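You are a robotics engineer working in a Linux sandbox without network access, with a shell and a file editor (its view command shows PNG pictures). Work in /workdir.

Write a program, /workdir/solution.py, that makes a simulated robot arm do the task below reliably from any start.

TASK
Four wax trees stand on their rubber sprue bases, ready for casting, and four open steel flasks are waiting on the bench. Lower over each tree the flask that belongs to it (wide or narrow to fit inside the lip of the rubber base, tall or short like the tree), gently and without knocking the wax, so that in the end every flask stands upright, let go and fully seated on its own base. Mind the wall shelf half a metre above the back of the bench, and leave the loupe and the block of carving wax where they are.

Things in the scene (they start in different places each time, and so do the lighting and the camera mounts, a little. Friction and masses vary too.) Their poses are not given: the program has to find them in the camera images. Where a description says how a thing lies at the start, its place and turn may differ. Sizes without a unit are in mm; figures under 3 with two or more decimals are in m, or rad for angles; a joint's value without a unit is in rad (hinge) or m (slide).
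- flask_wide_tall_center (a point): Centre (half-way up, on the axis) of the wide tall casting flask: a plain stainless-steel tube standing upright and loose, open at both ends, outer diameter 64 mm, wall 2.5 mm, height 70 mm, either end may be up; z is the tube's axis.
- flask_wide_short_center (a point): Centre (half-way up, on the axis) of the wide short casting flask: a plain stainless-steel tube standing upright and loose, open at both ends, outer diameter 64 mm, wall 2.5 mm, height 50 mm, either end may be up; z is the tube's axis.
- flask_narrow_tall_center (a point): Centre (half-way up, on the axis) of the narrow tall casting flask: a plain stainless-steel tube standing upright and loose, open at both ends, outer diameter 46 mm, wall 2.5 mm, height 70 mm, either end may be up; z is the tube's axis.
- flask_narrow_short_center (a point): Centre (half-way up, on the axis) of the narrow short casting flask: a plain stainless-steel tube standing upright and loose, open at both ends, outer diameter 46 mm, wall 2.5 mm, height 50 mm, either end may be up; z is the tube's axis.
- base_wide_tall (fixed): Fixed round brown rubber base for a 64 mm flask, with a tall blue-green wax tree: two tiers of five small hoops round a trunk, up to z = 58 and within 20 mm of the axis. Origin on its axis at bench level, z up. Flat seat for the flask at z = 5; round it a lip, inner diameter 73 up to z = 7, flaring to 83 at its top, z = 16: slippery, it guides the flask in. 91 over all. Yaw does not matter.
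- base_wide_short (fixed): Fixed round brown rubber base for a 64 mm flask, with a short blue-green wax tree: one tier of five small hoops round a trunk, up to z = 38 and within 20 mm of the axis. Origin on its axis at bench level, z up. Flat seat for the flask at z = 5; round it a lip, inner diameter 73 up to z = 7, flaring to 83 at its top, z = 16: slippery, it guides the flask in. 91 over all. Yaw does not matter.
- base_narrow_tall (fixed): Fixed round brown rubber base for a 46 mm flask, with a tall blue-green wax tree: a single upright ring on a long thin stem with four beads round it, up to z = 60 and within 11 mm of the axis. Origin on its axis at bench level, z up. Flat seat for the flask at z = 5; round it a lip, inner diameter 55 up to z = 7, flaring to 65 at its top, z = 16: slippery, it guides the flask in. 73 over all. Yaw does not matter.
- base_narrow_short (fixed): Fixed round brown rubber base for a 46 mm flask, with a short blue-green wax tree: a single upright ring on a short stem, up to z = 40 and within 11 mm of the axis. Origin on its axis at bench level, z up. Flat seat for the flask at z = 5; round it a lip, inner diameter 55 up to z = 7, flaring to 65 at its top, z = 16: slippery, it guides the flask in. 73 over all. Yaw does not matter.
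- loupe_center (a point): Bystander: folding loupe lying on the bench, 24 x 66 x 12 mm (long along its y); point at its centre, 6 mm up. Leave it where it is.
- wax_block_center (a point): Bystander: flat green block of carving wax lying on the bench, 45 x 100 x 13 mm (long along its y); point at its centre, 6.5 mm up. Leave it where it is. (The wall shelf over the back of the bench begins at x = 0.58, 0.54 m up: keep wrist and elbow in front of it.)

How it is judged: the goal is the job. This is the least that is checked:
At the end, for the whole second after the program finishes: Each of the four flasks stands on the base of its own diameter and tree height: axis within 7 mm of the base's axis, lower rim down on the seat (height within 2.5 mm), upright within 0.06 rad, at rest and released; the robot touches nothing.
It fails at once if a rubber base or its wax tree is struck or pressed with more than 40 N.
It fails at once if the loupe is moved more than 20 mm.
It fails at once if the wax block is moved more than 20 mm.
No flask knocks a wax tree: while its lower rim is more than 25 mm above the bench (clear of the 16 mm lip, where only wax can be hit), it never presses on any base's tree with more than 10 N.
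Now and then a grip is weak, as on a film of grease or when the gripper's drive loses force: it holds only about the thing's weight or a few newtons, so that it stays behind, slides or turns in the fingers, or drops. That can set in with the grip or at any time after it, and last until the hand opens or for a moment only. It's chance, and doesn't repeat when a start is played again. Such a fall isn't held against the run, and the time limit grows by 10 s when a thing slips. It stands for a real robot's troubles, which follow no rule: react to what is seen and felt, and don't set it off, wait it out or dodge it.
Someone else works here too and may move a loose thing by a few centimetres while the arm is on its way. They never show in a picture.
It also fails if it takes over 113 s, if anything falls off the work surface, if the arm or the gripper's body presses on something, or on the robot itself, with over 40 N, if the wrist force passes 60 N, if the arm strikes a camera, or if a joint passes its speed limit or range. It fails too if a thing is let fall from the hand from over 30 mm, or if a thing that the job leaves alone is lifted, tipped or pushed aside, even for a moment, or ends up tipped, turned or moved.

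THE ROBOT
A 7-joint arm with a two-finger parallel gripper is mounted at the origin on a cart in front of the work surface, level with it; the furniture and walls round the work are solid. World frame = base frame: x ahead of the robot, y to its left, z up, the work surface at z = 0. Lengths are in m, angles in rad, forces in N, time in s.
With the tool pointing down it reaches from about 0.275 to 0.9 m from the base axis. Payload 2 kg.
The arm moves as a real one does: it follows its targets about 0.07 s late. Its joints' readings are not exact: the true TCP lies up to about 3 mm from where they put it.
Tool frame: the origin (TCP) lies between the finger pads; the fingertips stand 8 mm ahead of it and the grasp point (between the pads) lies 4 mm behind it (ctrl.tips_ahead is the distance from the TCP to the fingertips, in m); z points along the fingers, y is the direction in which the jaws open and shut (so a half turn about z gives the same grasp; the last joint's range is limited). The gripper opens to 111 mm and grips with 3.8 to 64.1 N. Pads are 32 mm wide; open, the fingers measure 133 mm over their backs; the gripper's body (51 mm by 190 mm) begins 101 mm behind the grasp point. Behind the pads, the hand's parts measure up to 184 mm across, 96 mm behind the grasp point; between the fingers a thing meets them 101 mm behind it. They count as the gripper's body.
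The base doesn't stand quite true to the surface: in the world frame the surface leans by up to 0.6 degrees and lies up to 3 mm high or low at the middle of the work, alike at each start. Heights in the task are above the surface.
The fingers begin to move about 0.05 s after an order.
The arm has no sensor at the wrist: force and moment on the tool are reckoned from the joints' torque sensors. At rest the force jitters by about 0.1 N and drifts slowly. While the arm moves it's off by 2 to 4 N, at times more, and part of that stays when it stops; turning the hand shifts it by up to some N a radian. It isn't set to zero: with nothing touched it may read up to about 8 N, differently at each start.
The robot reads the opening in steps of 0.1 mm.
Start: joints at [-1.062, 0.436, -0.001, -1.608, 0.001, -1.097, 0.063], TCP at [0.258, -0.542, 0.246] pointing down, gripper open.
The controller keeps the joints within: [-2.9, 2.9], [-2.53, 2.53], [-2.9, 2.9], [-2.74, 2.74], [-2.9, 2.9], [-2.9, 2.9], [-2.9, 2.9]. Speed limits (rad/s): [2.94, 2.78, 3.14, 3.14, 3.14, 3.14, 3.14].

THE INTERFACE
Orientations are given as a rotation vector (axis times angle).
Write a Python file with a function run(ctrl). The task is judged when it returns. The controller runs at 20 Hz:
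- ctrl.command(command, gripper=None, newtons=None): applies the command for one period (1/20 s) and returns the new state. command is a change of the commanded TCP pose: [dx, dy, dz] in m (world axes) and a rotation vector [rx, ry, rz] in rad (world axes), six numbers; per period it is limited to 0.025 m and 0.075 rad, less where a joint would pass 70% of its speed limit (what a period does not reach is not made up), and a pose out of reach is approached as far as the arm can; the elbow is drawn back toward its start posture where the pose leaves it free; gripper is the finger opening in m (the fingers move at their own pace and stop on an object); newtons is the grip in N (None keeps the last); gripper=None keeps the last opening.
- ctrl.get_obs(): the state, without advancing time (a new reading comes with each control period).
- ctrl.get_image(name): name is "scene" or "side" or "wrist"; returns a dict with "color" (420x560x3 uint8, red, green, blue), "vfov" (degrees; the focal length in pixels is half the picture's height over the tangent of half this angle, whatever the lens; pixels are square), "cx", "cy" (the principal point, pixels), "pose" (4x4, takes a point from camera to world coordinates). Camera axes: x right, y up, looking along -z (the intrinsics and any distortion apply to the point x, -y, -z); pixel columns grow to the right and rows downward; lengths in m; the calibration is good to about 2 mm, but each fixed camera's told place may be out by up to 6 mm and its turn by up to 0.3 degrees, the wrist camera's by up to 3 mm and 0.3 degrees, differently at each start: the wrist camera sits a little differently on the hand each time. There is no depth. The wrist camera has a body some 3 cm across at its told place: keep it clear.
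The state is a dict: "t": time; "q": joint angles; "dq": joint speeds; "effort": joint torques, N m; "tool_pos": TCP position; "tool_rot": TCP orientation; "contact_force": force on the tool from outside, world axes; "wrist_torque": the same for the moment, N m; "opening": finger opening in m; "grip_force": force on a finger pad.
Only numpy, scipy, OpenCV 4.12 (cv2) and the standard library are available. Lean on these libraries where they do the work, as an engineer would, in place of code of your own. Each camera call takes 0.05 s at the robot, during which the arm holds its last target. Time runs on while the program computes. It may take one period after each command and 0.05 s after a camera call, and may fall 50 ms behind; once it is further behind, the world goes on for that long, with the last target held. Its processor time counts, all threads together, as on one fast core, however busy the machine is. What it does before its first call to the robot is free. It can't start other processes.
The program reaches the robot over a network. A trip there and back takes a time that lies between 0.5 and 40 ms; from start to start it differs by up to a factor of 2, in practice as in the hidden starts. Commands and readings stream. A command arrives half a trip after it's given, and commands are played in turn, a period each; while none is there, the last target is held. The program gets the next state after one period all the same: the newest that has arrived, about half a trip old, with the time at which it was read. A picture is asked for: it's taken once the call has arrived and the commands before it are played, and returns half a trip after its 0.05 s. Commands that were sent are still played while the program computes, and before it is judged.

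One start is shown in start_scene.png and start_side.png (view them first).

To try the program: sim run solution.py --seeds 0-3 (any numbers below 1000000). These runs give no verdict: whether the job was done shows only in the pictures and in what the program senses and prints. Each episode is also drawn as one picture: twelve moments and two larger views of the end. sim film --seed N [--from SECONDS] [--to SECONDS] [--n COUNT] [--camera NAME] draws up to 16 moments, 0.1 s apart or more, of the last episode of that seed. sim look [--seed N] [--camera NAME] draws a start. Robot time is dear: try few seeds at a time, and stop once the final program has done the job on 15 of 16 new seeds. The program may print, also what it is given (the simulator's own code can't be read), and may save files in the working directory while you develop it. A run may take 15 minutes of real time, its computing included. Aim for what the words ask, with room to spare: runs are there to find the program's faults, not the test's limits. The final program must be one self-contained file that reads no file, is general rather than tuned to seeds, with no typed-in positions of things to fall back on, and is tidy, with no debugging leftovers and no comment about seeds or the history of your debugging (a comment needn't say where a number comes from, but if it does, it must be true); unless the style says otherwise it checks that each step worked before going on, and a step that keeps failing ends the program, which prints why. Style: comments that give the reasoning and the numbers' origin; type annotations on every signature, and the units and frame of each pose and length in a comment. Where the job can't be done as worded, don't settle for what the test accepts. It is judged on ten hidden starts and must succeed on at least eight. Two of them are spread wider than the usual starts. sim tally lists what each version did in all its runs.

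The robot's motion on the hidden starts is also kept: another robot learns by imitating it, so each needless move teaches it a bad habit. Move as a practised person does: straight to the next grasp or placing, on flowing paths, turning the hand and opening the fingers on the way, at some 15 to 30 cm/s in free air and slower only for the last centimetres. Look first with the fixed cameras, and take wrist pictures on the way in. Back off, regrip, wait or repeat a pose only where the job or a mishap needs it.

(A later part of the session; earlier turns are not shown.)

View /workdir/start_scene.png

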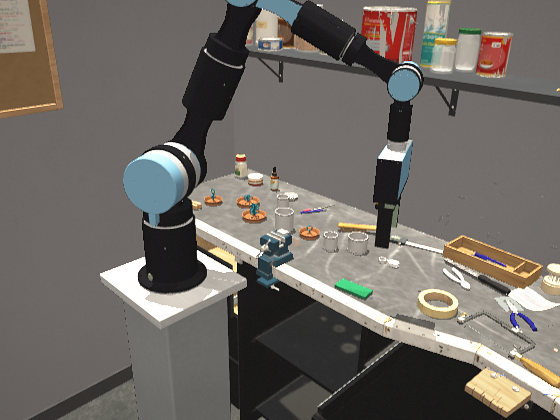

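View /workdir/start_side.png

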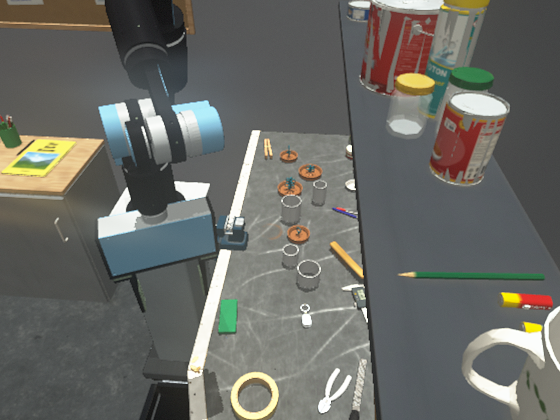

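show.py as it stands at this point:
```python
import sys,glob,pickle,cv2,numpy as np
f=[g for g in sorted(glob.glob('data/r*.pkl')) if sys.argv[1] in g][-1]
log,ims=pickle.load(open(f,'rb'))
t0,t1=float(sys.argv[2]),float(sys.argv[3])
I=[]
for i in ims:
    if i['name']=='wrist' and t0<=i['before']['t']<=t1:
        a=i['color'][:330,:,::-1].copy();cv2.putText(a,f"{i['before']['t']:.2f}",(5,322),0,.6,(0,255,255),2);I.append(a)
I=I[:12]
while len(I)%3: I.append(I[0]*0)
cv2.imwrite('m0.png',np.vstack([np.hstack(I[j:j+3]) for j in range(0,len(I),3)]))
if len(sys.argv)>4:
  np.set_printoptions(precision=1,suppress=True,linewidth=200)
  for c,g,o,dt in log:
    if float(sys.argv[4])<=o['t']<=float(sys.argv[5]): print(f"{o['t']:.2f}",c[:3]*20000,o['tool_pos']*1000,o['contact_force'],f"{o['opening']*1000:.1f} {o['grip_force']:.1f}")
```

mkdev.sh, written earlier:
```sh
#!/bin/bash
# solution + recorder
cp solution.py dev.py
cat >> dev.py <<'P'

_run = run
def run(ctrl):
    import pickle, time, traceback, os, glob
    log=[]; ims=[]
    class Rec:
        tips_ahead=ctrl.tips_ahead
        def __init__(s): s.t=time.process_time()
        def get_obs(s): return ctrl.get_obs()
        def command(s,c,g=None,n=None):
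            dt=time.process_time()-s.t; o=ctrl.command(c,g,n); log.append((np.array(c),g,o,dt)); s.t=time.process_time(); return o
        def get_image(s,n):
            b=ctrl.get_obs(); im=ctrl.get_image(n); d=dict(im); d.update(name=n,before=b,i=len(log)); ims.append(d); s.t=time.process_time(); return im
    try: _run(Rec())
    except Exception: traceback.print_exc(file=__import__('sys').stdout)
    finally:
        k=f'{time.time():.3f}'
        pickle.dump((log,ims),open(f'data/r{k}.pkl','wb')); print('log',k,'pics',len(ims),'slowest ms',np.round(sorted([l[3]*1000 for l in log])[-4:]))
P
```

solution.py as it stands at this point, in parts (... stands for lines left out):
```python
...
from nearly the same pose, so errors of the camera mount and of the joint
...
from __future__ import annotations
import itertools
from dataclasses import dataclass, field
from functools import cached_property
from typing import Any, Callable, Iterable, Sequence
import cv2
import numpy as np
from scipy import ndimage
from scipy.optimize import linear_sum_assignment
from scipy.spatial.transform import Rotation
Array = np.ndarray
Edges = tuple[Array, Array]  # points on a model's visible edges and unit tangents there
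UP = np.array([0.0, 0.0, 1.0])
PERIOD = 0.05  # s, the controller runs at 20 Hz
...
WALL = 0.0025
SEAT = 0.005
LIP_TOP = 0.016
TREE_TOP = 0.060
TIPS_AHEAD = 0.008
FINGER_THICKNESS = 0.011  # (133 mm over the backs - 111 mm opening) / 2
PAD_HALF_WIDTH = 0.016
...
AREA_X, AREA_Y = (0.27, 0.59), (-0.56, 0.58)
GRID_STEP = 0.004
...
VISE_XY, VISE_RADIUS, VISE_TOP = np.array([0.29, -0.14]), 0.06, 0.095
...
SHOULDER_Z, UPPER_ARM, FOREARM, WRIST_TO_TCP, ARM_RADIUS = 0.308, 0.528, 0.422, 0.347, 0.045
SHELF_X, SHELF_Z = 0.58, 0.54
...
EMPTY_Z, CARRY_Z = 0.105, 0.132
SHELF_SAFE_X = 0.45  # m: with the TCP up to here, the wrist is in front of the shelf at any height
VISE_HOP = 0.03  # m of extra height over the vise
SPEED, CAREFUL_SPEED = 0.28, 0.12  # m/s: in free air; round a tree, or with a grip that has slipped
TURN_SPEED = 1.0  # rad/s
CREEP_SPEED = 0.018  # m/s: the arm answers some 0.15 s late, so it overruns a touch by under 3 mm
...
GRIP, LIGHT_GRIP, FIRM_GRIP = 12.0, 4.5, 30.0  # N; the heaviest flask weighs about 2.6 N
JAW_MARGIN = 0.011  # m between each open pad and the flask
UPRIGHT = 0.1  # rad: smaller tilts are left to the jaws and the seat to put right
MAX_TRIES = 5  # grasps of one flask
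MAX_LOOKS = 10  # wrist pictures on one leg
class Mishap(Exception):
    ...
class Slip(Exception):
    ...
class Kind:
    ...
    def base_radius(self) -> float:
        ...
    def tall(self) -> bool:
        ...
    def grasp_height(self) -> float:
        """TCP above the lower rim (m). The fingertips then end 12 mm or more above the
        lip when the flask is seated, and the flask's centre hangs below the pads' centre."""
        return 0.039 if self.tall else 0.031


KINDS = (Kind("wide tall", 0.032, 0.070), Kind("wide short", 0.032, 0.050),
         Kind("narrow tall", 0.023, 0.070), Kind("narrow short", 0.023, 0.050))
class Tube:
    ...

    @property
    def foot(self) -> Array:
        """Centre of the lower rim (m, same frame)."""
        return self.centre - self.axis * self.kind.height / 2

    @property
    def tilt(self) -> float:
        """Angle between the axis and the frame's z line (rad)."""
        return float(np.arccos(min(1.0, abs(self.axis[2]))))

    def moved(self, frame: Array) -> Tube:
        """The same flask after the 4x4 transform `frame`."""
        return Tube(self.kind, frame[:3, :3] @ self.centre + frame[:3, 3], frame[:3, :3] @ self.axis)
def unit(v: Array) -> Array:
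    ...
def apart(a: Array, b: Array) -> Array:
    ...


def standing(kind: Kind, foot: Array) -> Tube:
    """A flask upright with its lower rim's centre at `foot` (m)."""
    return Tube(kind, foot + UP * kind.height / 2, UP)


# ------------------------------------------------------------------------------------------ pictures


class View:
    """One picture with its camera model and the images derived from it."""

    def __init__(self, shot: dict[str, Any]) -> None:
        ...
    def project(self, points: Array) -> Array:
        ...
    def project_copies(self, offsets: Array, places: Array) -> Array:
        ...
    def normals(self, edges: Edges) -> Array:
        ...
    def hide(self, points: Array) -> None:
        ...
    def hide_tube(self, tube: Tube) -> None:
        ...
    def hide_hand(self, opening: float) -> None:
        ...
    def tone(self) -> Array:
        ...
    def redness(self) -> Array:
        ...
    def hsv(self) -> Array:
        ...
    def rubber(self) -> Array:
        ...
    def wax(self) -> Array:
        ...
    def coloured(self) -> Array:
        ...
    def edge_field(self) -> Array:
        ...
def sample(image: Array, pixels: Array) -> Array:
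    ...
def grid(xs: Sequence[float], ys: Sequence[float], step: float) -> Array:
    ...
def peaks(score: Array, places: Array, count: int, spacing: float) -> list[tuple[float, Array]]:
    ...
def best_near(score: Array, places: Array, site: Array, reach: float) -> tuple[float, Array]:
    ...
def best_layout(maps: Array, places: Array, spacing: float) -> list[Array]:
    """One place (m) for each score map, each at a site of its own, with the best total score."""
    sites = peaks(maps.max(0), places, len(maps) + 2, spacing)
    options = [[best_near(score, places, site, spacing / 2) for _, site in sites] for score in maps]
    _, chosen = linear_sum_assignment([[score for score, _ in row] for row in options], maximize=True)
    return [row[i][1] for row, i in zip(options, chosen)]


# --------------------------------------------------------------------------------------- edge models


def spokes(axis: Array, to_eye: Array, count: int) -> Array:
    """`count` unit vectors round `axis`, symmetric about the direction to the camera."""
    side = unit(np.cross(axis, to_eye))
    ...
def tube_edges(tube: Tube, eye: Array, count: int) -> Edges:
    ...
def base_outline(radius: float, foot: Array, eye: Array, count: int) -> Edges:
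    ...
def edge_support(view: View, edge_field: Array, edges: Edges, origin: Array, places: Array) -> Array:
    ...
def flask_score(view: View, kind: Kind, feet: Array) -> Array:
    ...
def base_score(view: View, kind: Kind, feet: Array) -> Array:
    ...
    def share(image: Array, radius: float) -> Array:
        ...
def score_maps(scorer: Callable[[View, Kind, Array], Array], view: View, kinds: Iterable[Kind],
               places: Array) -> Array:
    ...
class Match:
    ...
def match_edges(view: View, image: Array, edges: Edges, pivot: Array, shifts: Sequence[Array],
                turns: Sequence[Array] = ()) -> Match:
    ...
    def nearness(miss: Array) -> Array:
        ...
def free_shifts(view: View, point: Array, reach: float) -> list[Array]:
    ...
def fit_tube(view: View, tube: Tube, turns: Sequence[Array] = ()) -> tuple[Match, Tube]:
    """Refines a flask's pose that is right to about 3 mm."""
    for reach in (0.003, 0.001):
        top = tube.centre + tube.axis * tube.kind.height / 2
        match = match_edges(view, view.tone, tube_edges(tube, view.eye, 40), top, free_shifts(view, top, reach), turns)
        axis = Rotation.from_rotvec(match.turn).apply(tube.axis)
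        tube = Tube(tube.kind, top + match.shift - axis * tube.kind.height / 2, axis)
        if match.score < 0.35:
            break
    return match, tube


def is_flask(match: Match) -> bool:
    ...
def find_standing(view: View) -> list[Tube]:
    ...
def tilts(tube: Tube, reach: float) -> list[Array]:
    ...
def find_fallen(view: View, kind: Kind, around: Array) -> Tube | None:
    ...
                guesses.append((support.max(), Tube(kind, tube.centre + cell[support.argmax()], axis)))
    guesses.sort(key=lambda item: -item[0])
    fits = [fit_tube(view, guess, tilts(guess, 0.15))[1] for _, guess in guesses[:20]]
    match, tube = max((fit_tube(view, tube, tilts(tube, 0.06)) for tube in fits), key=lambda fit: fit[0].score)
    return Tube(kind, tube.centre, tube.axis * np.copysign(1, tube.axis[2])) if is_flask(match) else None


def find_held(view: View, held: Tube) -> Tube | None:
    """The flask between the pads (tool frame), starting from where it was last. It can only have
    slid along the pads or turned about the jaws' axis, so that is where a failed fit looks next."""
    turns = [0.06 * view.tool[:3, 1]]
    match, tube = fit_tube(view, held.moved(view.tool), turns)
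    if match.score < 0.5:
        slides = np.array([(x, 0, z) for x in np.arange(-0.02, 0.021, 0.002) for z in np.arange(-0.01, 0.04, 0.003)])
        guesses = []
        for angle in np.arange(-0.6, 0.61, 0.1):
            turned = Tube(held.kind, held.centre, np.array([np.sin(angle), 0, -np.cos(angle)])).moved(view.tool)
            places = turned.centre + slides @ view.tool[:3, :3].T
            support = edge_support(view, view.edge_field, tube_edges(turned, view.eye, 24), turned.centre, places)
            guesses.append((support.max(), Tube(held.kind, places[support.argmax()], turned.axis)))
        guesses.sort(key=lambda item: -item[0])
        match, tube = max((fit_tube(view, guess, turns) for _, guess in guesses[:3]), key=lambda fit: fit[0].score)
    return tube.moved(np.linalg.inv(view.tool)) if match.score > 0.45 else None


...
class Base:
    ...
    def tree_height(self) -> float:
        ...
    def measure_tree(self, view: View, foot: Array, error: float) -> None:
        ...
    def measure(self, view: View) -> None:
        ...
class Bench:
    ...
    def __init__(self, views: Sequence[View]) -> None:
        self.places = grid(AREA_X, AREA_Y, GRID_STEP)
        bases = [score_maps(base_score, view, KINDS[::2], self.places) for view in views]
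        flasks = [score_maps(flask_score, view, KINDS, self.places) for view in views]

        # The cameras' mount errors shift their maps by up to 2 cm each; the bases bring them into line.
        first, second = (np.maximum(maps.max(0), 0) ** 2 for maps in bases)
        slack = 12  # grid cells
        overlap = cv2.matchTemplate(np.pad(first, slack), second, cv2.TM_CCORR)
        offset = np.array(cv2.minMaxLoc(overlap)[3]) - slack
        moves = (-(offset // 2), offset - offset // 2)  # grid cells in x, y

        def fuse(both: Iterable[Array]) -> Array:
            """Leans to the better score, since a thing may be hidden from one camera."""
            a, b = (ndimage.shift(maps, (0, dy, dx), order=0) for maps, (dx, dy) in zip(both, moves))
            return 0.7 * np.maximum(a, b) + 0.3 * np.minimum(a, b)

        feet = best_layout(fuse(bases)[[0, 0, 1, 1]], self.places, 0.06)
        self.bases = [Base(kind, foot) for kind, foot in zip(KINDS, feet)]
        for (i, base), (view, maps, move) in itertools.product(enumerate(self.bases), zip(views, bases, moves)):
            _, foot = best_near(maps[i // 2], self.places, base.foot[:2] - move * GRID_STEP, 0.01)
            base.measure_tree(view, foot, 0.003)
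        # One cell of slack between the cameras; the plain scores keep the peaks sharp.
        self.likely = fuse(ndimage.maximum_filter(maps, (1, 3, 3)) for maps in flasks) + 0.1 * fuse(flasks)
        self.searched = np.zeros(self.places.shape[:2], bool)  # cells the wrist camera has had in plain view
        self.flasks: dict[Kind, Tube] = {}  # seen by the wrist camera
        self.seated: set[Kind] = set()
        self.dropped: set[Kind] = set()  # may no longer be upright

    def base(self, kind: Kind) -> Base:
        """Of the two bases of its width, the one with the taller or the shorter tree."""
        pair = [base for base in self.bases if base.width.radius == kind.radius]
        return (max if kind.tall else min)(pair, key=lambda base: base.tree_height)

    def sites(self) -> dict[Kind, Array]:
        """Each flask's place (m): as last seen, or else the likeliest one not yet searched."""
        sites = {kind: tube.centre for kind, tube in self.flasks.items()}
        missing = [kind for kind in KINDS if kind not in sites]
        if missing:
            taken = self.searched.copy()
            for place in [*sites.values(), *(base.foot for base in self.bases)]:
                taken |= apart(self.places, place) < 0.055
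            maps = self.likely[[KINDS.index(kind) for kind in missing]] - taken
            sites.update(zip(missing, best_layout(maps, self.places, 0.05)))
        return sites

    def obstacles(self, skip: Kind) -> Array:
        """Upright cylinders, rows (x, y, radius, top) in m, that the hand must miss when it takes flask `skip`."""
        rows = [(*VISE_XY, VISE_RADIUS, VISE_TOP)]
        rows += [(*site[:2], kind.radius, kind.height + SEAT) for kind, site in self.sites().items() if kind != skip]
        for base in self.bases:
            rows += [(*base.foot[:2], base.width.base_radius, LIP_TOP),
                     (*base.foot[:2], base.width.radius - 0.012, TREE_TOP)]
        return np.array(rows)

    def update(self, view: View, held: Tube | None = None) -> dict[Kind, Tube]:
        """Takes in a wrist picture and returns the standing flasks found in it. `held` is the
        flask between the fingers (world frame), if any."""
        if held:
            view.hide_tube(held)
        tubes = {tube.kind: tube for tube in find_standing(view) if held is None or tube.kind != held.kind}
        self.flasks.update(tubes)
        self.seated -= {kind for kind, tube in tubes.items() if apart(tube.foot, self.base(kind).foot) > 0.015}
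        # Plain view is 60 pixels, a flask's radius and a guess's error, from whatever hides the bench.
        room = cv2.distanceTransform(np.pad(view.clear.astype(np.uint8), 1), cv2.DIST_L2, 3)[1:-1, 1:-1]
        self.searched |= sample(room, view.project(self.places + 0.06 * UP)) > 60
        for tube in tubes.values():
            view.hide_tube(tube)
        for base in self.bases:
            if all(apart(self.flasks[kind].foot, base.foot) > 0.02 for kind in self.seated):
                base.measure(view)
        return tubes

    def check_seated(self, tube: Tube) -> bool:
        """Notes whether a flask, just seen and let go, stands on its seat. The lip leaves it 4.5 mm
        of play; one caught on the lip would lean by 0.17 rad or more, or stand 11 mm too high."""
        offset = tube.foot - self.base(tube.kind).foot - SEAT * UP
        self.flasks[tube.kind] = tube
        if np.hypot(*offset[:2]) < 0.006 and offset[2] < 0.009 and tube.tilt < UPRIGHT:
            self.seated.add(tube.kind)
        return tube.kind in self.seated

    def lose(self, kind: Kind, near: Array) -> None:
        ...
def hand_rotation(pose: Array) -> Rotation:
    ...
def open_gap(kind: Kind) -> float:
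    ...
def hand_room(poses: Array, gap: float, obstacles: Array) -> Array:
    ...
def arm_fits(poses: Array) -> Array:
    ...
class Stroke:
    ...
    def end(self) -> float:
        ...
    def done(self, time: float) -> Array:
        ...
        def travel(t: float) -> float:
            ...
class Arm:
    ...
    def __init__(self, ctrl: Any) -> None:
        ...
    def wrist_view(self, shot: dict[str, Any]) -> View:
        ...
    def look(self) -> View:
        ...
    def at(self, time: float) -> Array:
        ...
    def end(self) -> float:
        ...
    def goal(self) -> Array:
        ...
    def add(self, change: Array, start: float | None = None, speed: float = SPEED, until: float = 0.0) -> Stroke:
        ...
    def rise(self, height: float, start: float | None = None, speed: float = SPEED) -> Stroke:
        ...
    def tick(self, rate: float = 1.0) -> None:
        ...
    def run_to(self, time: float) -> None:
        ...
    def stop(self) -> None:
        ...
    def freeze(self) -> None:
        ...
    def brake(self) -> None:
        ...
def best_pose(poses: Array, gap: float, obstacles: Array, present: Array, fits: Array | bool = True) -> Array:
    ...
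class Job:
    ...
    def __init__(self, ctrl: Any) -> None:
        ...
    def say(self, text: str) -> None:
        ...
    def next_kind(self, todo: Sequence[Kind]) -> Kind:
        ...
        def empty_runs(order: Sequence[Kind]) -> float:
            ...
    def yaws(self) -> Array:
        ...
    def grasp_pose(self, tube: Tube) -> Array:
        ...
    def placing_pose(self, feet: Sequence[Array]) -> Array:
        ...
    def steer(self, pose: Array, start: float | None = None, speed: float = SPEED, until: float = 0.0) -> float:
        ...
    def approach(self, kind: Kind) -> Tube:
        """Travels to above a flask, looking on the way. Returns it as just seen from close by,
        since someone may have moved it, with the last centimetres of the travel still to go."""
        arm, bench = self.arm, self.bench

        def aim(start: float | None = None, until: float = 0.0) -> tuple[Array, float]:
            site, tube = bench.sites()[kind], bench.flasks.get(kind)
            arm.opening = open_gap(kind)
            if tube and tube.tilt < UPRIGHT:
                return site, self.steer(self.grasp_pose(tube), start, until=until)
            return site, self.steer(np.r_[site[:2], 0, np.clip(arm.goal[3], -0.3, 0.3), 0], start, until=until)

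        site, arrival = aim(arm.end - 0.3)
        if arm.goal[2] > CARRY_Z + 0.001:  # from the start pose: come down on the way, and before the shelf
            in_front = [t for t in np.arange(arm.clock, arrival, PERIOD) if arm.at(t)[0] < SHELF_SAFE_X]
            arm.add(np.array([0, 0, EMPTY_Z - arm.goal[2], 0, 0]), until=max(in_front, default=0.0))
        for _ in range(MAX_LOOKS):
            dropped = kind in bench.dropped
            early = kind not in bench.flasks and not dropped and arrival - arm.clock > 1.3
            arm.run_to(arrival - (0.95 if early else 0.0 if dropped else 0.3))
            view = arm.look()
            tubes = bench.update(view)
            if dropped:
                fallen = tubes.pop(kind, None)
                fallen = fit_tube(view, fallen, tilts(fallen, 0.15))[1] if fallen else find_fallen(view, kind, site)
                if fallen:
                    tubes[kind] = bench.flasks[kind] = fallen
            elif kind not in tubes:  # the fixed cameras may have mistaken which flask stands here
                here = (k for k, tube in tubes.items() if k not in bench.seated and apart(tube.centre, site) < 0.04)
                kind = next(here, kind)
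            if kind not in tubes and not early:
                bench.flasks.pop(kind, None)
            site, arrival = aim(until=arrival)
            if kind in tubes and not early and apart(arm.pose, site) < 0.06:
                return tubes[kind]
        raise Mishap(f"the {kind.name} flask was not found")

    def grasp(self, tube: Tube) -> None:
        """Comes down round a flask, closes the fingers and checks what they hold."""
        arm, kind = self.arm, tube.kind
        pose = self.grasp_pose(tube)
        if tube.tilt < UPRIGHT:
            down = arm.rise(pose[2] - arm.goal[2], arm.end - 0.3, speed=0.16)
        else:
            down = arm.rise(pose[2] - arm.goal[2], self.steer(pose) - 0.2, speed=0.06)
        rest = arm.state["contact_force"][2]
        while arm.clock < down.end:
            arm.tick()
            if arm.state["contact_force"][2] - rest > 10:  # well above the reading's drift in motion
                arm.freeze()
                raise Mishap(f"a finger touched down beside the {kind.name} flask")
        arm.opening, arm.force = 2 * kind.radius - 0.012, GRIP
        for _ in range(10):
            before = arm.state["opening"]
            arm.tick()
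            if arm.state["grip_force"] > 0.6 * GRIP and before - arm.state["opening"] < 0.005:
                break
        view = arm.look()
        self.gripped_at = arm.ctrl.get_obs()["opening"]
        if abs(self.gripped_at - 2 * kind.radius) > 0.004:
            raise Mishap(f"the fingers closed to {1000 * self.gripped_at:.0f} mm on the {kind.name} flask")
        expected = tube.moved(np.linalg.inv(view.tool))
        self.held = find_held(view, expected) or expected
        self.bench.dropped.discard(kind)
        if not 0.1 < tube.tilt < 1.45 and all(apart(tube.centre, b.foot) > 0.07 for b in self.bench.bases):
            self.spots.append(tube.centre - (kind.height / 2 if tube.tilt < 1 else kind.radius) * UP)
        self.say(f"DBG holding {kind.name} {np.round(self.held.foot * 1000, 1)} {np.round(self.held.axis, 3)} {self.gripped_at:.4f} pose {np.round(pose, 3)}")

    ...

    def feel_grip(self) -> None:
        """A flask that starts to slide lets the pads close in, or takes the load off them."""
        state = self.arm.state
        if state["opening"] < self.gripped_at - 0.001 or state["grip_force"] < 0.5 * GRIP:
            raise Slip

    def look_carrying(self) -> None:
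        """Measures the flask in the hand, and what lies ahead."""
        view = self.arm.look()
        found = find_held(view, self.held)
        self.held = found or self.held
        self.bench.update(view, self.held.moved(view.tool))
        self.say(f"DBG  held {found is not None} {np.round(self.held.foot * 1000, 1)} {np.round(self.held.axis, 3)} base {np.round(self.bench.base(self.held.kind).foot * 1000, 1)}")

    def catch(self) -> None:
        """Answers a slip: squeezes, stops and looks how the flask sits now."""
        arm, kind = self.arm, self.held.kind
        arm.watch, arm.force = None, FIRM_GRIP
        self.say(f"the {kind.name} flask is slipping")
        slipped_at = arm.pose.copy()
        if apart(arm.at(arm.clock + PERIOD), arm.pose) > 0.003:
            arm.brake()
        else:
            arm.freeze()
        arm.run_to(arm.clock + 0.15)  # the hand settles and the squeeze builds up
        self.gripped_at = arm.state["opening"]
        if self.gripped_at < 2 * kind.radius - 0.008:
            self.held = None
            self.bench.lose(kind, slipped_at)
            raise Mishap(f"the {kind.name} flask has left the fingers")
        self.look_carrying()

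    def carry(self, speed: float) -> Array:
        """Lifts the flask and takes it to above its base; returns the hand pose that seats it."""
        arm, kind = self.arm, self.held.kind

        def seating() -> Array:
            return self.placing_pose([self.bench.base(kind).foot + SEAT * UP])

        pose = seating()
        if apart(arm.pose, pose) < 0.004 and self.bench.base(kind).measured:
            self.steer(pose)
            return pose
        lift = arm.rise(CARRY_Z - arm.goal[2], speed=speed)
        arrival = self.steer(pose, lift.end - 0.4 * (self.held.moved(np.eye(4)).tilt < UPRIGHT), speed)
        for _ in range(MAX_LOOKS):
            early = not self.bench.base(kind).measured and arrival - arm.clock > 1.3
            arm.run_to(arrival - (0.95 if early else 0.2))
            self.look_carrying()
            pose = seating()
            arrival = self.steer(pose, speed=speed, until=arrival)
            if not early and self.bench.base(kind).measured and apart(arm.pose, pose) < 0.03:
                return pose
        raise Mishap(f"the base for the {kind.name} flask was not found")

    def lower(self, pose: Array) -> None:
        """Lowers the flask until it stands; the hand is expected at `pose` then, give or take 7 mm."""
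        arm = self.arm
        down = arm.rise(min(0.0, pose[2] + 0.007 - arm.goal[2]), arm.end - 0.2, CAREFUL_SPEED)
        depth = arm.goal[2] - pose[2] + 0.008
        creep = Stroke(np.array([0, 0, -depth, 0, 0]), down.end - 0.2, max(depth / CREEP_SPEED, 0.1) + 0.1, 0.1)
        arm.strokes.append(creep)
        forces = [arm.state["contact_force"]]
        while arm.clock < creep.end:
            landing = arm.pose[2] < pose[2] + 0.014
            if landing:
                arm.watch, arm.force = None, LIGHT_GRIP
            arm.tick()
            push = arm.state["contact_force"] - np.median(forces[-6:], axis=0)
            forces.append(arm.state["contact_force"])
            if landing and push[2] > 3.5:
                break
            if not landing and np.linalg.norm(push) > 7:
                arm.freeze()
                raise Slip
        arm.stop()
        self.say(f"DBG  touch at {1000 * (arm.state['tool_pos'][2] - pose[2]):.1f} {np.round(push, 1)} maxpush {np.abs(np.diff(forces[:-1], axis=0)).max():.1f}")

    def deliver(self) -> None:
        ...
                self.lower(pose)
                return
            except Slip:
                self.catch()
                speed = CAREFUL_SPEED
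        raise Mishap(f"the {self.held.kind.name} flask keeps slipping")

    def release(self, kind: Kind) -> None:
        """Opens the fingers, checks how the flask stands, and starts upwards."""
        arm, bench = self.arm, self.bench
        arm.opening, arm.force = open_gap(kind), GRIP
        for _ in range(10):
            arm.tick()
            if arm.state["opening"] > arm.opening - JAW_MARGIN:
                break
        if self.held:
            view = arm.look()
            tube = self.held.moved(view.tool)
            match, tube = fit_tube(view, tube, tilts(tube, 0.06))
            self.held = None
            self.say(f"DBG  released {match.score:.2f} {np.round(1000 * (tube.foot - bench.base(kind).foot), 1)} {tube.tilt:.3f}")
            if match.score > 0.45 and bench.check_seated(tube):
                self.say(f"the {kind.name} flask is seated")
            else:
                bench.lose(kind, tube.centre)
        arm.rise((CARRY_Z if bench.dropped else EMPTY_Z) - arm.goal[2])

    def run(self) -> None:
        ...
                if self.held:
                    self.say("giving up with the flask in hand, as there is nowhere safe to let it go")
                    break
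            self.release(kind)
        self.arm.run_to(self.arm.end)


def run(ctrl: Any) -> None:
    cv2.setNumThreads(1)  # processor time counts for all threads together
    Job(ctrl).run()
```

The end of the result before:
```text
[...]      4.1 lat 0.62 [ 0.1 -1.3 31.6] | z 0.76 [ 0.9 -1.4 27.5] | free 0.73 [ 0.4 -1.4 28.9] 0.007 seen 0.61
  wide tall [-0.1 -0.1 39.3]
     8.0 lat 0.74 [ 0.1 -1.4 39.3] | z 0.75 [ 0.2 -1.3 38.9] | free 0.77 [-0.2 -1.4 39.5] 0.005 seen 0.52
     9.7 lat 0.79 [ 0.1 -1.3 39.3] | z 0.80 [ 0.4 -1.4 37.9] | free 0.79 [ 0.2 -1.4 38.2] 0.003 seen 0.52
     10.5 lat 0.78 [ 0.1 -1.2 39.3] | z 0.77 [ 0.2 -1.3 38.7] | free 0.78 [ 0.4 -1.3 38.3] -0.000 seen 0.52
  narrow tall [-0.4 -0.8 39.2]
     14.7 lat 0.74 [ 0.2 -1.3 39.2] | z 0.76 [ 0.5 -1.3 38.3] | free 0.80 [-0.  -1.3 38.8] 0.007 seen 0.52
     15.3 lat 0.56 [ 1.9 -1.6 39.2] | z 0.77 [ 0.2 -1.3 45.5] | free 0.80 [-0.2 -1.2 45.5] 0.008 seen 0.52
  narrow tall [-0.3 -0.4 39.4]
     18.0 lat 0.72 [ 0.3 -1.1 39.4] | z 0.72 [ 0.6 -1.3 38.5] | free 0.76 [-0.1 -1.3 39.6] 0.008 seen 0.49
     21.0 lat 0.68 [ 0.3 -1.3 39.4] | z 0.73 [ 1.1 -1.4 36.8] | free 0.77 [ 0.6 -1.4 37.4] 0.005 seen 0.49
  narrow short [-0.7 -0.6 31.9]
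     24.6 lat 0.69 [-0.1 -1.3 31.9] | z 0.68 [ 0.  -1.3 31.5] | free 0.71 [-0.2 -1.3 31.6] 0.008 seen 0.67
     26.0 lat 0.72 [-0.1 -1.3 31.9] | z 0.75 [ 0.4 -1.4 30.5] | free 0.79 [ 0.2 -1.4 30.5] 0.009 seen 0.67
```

```bash
cd /workdir; python3 show.py 400.915 3 8 6.4 8.0
```

View /workdir/m0.png

```text
6.42 [   0.     0.  -119.5] [470.1 112.9  66.7] [-1.3 -3.3 -2. ] 64.5 12.0
6.47 [   0.     0.  -113.1] [470.2 112.9  60.8] [-1.6 -2.3 -3.1] 64.5 12.0
6.52 [  0.    0.  -98.3] [470.1 112.9  55.1] [-1.4 -2.2 -2.5] 64.5 12.0
6.57 [  0.    0.  -77.4] [469.9 112.9  49.8] [-1.5 -1.6 -2.4] 64.5 12.0
6.62 [  0.    0.  -55.8] [469.6 112.8  45.3] [-1.3 -2.6 -2.7] 64.9 4.5
6.67 [  0.    0.  -44.3] [469.4 112.7  41.9] [-1.1 -2.7 -3. ] 64.9 4.5
6.72 [  0.    0.  -31.1] [469.4 112.7  39.7] [-0.7 -2.9 -3.4] 64.9 4.5
6.77 [  0.    0.  -20.4] [469.7 112.8  38.3] [-0.4 -2.7 -2.9] 64.9 4.5
6.82 [  0.   0. -18.] [470.  112.8  37.6] [-0.1 -2.5 -0.7] 64.2 4.4
6.87 [  0.   0. -18.] [470.3 112.9  37.2] [-0.4 -2.8 -0.2] 63.1 4.3
6.92 [  0.   0. -18.] [470.6 113.   36.8] [-0.4 -3.   0.1] 62.5 4.3
6.97 [  0.   0. -18.] [470.8 113.1  36.2] [-0.5 -3.3  0.1] 62.3 4.5
7.02 [  0.   0. -18.] [470.8 113.   35.4] [-0.6 -3.1  0.3] 62.3 4.5
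7.07 [  0.   0. -18.] [470.7 113.1  34.4] [-0.6 -3.   0.3] 62.3 4.5
7.12 [  0.   0. -18.] [470.6 113.1  33.2] [-0.3 -2.8  0.2] 62.5 4.5
7.17 [  0.   0. -18.] [470.6 113.1  32.1] [-0.1 -2.5  0.2] 62.5 4.5
7.22 [  0.   0. -18.] [470.5 113.1  31. ] [ 0.1 -2.4  0.2] 62.5 4.5
7.27 [  0.   0. -18.] [470.4 113.1  30. ] [ 0.2 -2.2  0.3] 62.5 4.5
7.32 [  0.   0. -18.] [470.4 113.1  29. ] [ 0.3 -2.1  0.3] 62.5 4.5
7.37 [  0.   0. -18.] [470.4 113.1  28.1] [ 0.5 -1.7  0.2] 62.5 4.5
7.42 [  0.   0. -18.] [470.4 113.1  27.3] [-0.  -0.9  7.5] 62.5 4.5
7.47 [0. 0. 0.] [470.5 113.1  26.8] [-1.7 -0.2 20.1] 62.3 12.0
7.52 [0. 0. 0.] [470.4 113.   26.3] [-0.1 -1.9 -0.3] 68.7 0.0
7.57 [0. 0. 0.] [470.1 112.3  26.2] [-2.2 -7.4 15. ] 78.9 7.9
7.67 [0.  0.  3.4] [469.9 111.8  26.3] [-0.5 -2.9  1. ] 85.2 1.2
7.72 [ 0.   0.  22.8] [470.1 112.3  26.3] [ 0.  -0.8  2.4] 79.4 1.9
7.77 [ 0.   0.  58.1] [469.9 112.8  26.4] [ 0.3 -1.7 -2.3] 72.1 0.0
7.82 [  0.    0.  102.8] [468.8 112.7  27.7] [ 0.4 -2.  -3.1] 69.4 0.0
7.87 [  0.    0.  148.6] [467.6 112.4  31.2] [ 0.3 -1.3 -3.6] 68.4 0.0
7.92 [  0.    0.  187.1] [467.3 112.1  37.5] [-0.7 -1.1 -3.1] 68.2 0.0
7.97 [  0.    0.  211.3] [467.5 112.1  46.5] [-0.8 -1.2 -2.8] 68.1 0.0
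```

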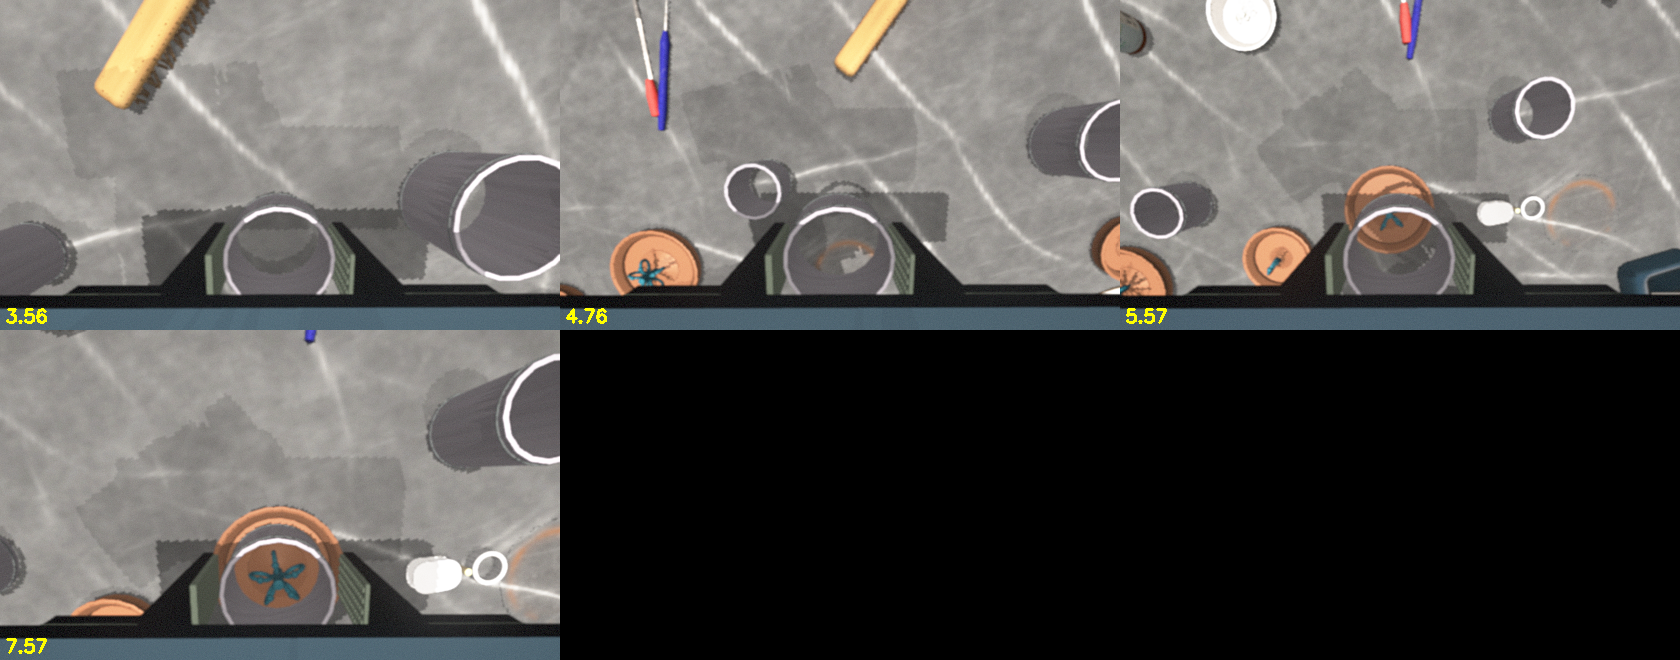

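```bash
cd /workdir; python3 - <<'E'
s=open('solution.py').read()
def rep(a,b,n=1):
    global s
    assert s.count(a)>=1,a
    s=s.replace(a,b)
rep('''        """TCP above the lower rim (m). The fingertips then end 12 mm or more above the
        lip when the flask is seated, and the flask's centre hangs below the pads' centre."""
        return 0.039 if self.tall else 0.031''','''        """TCP above the lower rim (m). The fingertips then end 15 mm or more above the
        lip when the flask is seated, and the flask's centre hangs below the pads' centre."""
        return 0.041 if self.tall else 0.034''')
rep('''    @property
    def tilt(self)''','''    @property
    def top(self) -> Array:
        """Centre of the upper rim (m, same frame)."""
        return self.centre + self.axis * self.kind.height / 2

    @property
    def tilt(self)''')
rep("        top = tube.centre + tube.axis * tube.kind.height / 2\n","        top = tube.top\n")
a=s.index("def find_held(");b=s.index("# ------------",a)
s=s[:a]+'''def find_held(view: View, held: Tube, slipped: bool = False) -> Tube | None:
    """The flask between the pads (tool frame), starting from where it was last. In the hand's shadow
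    its height reads up to 5 mm wrong, so height and tilt are kept unless it has clearly moved."""
    tube = held.moved(view.tool)
    for reach in (0.004, 0.001):
        match = match_edges(view, view.tone, tube_edges(tube, view.eye, 40), tube.top, reach * view.tool[:3, :2].T)
        tube = Tube(tube.kind, tube.centre + match.shift, tube.axis)
    if slipped or match.score < 0.55:
        # It can only have slid along the pads or turned about the jaws' axis.
        slides = np.array([(x, 0, z) for x in np.arange(-0.016, 0.017, 0.002) for z in np.arange(-0.009, 0.04, 0.003)])
        guesses = []
        for angle in np.linspace(-0.5, 0.5, 11):
            turned = Tube(held.kind, held.centre, Rotation.from_euler("y", angle).apply(held.axis)).moved(view.tool)
            places = turned.centre + slides @ view.tool[:3, :3].T
            support = edge_support(view, view.edge_field, tube_edges(turned, view.eye, 24), turned.centre, places)
            guesses.append((support.max(), Tube(held.kind, places[support.argmax()], turned.axis)))
        guesses.sort(key=lambda item: -item[0])
        fits = [fit_tube(view, guess, [0.06 * view.tool[:3, 1]]) for _, guess in guesses[:3]]
        match, tube = max((match.score + 0.1, match, tube), *((m.score, m, t) for m, t in fits),
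                          key=lambda item: item[0])[1:]
    return tube.moved(np.linalg.inv(view.tool)) if match.score > 0.4 else None


'''+s[b:]
rep('''            taken = self.searched.copy()
            for place in [*sites.values(), *(base.foot for base in self.bases)]:
                taken |= apart(self.places, place) < 0.055
            maps = self.likely[[KINDS.index(kind) for kind in missing]] - taken
''','''            maps = self.likely[[KINDS.index(kind) for kind in missing]] - self.searched
''')
rep('''        self.flasks: dict[Kind, Tube] = {}''','''        for base in self.bases:
            self.rule_out(base.foot)
        self.flasks: dict[Kind, Tube] = {}''')
rep('''    def base(self, kind''','''    def rule_out(self, place: Array) -> None:
        """No flask still to be found stands at `place` (m)."""
        self.searched |= apart(self.places, place) < 0.055

    def base(self, kind''')
rep('''        for tube in tubes.values():
            view.hide_tube(tube)
''','''        for tube in tubes.values():
            self.rule_out(tube.centre)
            view.hide_tube(tube)
''')
rep('''                bench.flasks.pop(kind, None)
            site, arrival''','''                bench.flasks.pop(kind, None)
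                bench.rule_out(site)
            site, arrival''')
rep("offset = tube.foot - self.base(tube.kind).foot - SEAT * UP","offset = tube.top - self.base(tube.kind).foot - (SEAT + tube.kind.height) * UP")
rep('''            arm.opening = open_gap(kind)
            if tube and''','''            if tube and''')
rep('''        for _ in range(MAX_LOOKS):
            dropped =''','''        arm.run_to(clear)
        for _ in range(MAX_LOOKS):
            arm.opening = open_gap(kind)
            dropped =''')
rep('''        site, arrival = aim(arm.end - 0.3)
''','''        clear = arm.end - 0.1  # by then the fingers are above the flask they have just left
        site, arrival = aim(arm.end - 0.3)
''')
rep('''        pose = self.grasp_pose(tube)
        if tube.tilt < UPRIGHT:
''','''        pose, arm.opening = self.grasp_pose(tube), open_gap(kind)
        if tube.tilt < UPRIGHT:
''')
rep('''    def look_carrying(self) -> None:''','''    def look_carrying(self, slipped: bool = False) -> None:''')
rep("found = find_held(view, self.held)","found = find_held(view, self.held, slipped)")
rep('''has left the fingers")
        self.look_carrying()''','''has left the fingers")
        self.look_carrying(slipped=True)''')
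rep('''            if landing and push[2] > 3.5:
                break''','''            # A weak grip lets the flask slide before the push is felt; then the seat's height decides.
            slid = arm.state["opening"] < self.gripped_at - 0.001 and arm.pose[2] < pose[2]
            if landing and (push[2] > 3.5 or slid):
                break''')
a=s.index("    def release(self");b=s.index("def run(ctrl")
s=s[:a]+'''    def release(self, kind: Kind) -> Tube | None:
        """Opens the fingers and returns the flask they held as it now stands, if it can be seen."""
        arm, held = self.arm, self.held
        arm.opening, self.held = open_gap(kind), None
        for _ in range(10):
            arm.tick()
            if arm.state["opening"] > arm.opening - JAW_MARGIN:
                break
        if held is None:
            return None
        view = arm.look()
        tube = held.moved(view.tool)
        match, tube = fit_tube(view, tube, tilts(tube, 0.06))
        self.say(f"DBG  released {match.score:.2f} {np.round(1000 * (tube.top - kind.height * UP - self.bench.base(kind).foot), 1)} {tube.tilt:.3f}")
        if match.score > 0.45 and tube.tilt < UPRIGHT:
            return tube
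        self.bench.lose(kind, tube.centre)
        return None

    def run(self) -> None:
        arm, bench, tries = self.arm, self.bench, dict.fromkeys(KINDS, 0)
        between_fingers: Tube | None = None  # a flask that was put down to be grasped afresh
        while todo := [kind for kind in KINDS if kind not in bench.seated]:
            kind = between_fingers.kind if between_fingers else self.next_kind(todo)
            tries[kind] += 1
            if tries[kind] > MAX_TRIES:
                self.say(f"giving up: the {kind.name} flask is not seated after {MAX_TRIES} tries")
                break
            try:
                tube = between_fingers or self.approach(kind)
                kind = tube.kind
                if not bench.check_seated(tube):  # a dropped flask may have fallen onto its seat
                    self.grasp(tube)
                    self.deliver()
            except Mishap as mishap:
                self.say(str(mishap))
                arm.watch = None
                arm.brake()
                if self.held:
                    self.say("giving up with the flask in hand, as there is nowhere safe to let it go")
                    break
            tube = self.release(kind)
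            if tube:
                bench.check_seated(tube)
            if kind in bench.seated:
                self.say(f"the {kind.name} flask is seated")
            between_fingers = tube if kind not in bench.seated and abs(arm.pose[4]) < UPRIGHT else None
            if not between_fingers:
                arm.rise((CARRY_Z if bench.dropped else EMPTY_Z) - arm.goal[2])
        arm.run_to(arm.end)


'''+s[b:]
rep('''            self.seated.add(tube.kind)
''','''            self.seated.add(tube.kind)
            self.dropped.discard(tube.kind)
''')
rep('''            down = arm.rise(pose[2] - arm.goal[2], arm.end - 0.3, speed=0.16)''','''            self.steer(pose, until=arm.end)
            down = arm.rise(pose[2] - arm.goal[2], arm.end - 0.3, speed=0.16)''')
open('solution.py','w').write(s)
E
python3 - <<'E'
s=open('/workdir/mkdev.sh').read()
s=s.replace("            dt=time.process_time()-s.t;","            g=inject(s,c,g,log)\n            dt=time.process_time()-s.t;")
s=s.replace("_run = run\n","""_run = run
DROPS=$1
import random
_st=dict(n=0,left=0,at=None,count=0)
def inject(s,c,g,log):
    # test-only: lets go of the flask for a moment in mid-carry
    if not log: return g
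    o=log[-1][2]
    if _st['left']>0:
        _st['left']-=1; return _st['g']
    if o['grip_force']>8 and o['tool_pos'][2]>.12 and np.hypot(c[0],c[1])>.008 and _st['count']<DROPS and random.random()<.07:
        _st.update(left=1,g=o['opening']+.004,count=_st['count']+1); print('INJECT',round(o['t'],2),np.round(o['tool_pos'],3)); return _st['g']
    return g
""").replace("<<'P'","<<P")
open('/workdir/mkdev.sh','w').write(s)
E
./mkdev.sh 4; time sim run dev.py --seeds 6,8-10 2>&1 | grep -v "DBG  "
```

```text
seed 6: ran (36.66 s, 7.42 s of it while the program computed)
  peaks (forces smoothed over 0.04 s; joint_speed as a share of its limit): {'wrist_N': 4.01, 'joint_speed': 0.62}
  printed:
      3.0 s  DBG holding wide short [ 0.2  0.2 34.5] [ 0.001  0.    -1.   ] 0.0638 pose [ 0.518 -0.285  0.036 -0.3    0.   ]
    INJECT 5.83 [0.477 0.263 0.133]
      5.9 s  the wide short flask is slipping
      6.3 s  the wide short flask has left the fingers
      7.0 s  the wide short flask is seated
      8.9 s  DBG holding wide tall [ 0.1  0.5 41.4] [ 0.001 -0.    -1.   ] 0.0647 pose [ 0.439  0.417  0.045 -0.3    0.   ]
    INJECT 9.69 [0.437 0.394 0.134]
      9.8 s  the wide tall flask is slipping
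     10.1 s  the wide tall flask has left the fingers
     12.3 s  DBG holding wide tall [ 1.1  0.5 41.3] [ 0. -0. -1.] 0.0648 pose [ 0.415  0.374  0.044 -0.3    0.   ]
    INJECT 13.09 [0.415 0.362 0.133]
     13.2 s  the wide tall flask is slipping
     13.5 s  the wide tall flask has left the fingers
     22.6 s  the fingers closed to 69 mm on the wide tall flask
     29.9 s  the fingers closed to 52 mm on the wide tall flask
     34.3 s  the fingers closed to 52 mm on the wide tall flask
     34.7 s  giving up: the wide tall flask is not seated after 5 tries
    log 1799215623.339 pics 20 slowest ms [1025. 1059. 1087. 1108.]
seed 8: stopped at 39.83 s: the arm or the gripper's body pressed on something with over 40 N (arm wrist1 on wall_shelf_c0) (39.83 s, 14.92 s of it while the program computed)
  peaks (forces smoothed over 0.04 s; joint_speed as a share of its limit): {'wrist_N': 7.88, 'joint_speed': 0.38}; upsets: ['flask_wide_tall was moved 16 mm at 2.5 s']
  printed:
      4.5 s  DBG holding narrow short [ 0.1 -1.4 34.9] [ 0.002 -0.001 -1.   ] 0.0462 pose [ 0.381  0.188  0.033 -0.3    0.   ]
      8.4 s  the narrow short flask is seated
     12.0 s  DBG holding wide short [ 0.6 -1.5 34.5] [ 0.001 -0.    -1.   ] 0.0632 pose [ 0.485  0.314  0.035 -0.3    0.   ]
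    INJECT 12.82 [0.492 0.288 0.135]
     12.9 s  the wide short flask is slipping
     13.3 s  the wide short flask has left the fingers
     16.1 s  there is no room for the hand
     29.8 s  there is no room for the hand
    log 1799215664.584 pics 22 slowest ms [1199. 1207. 1218. 1221.]
seed 9: ran (69.33 s, 26.62 s of it while the program computed)
  peaks (forces smoothed over 0.04 s; joint_speed as a share of its limit): {'wrist_N': 8.69, 'joint_speed': 0.27}; upsets: ['flask_wide_tall was moved 22 mm at 1.4 s']
  printed:
      3.0 s  DBG holding wide tall [-0.9  0.7 41.5] [ 0.001  0.    -1.   ] 0.0636 pose [ 0.517 -0.379  0.041 -0.3    0.   ]
    INJECT 3.78 [ 0.517 -0.36   0.134]
      3.9 s  the wide tall flask is slipping
      4.2 s  the wide tall flask has left the fingers
      6.3 s  DBG holding wide tall [ 0.2  0.8 41.2] [ 0. -0. -1.] 0.0633 pose [ 0.505 -0.328  0.04  -0.3    0.   ]
      9.6 s  the wide tall flask is seated
     11.7 s  DBG holding narrow tall [-1.   0.9 41.6] [ 0.001 -0.001 -1.   ] 0.0464 pose [ 0.481 -0.201  0.041 -0.3    0.   ]
    INJECT 13.34 [0.452 0.051 0.133]
     13.5 s  the narrow tall flask is slipping
     13.8 s  the narrow tall flask has left the fingers
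     33.3 s  the narrow tall flask was not found
     40.1 s  the fingers closed to 34 mm on the narrow tall flask
     60.6 s  the narrow tall flask was not found
     66.8 s  the fingers closed to 34 mm on the narrow tall flask
     67.3 s  giving up: the narrow tall flask is not seated after 5 tries
    log 1799215720.041 pics 36 slowest ms [1058. 1063. 1152. 1164.]
seed 10: ran (55.94 s, 19.39 s of it while the program computed)
  peaks (forces smoothed over 0.04 s; joint_speed as a share of its limit): {'wrist_N': 8.16, 'joint_speed': 0.71}
  printed:
      3.5 s  DBG holding wide tall [ 0.5 -2.6 41.7] [ 0.002 -0.    -1.   ] 0.0642 pose [ 0.432 -0.099  0.039 -0.3    0.   ]
      6.6 s  the wide tall flask is seated
      8.7 s  DBG holding narrow short [ 0.2 -2.7 34.6] [ 0.001 -0.    -1.   ] 0.0454 pose [ 0.54  -0.209  0.032 -0.3    0.   ]
    INJECT 10.07 [ 0.502 -0.053  0.132]
     10.2 s  the narrow short flask is slipping
     10.5 s  the narrow short flask has left the fingers
     15.8 s  DBG holding narrow short [32.  -3.2 17.2] [-0.862 -0.    -0.507] 0.0465 pose [ 0.523 -0.019  0.022 -0.714 -0.52 ]
     23.1 s  DBG holding narrow short [ 0.6 -2.5 35.2] [ 0.002 -0.    -1.   ] 0.0448 pose [ 0.429 -0.099  0.031 -0.3    0.   ]
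    INJECT 24.07 [ 0.431 -0.041  0.133]
     24.2 s  the narrow short flask is slipping
     24.5 s  the narrow short flask has left the fingers
     44.2 s  the narrow short flask was not found
     52.9 s  there is no room for the hand
     54.4 s  giving up: the narrow short flask is not seated after 5 tries
    log 1799215648.224 pics 29 slowest ms [1199. 1222. 1276. 1296.]
seed 6 drawn, picture: /workdir/pics/film_17_6.png
seed 8 drawn, picture: /workdir/pics/film_17_8.png
seed 9 drawn, picture: /workdir/pics/film_17_9.png
seed 10 drawn, picture: /workdir/pics/film_17_10.png
4 run

real	3m2.746s
user	0m0.020s
sys	0m0.009s
```

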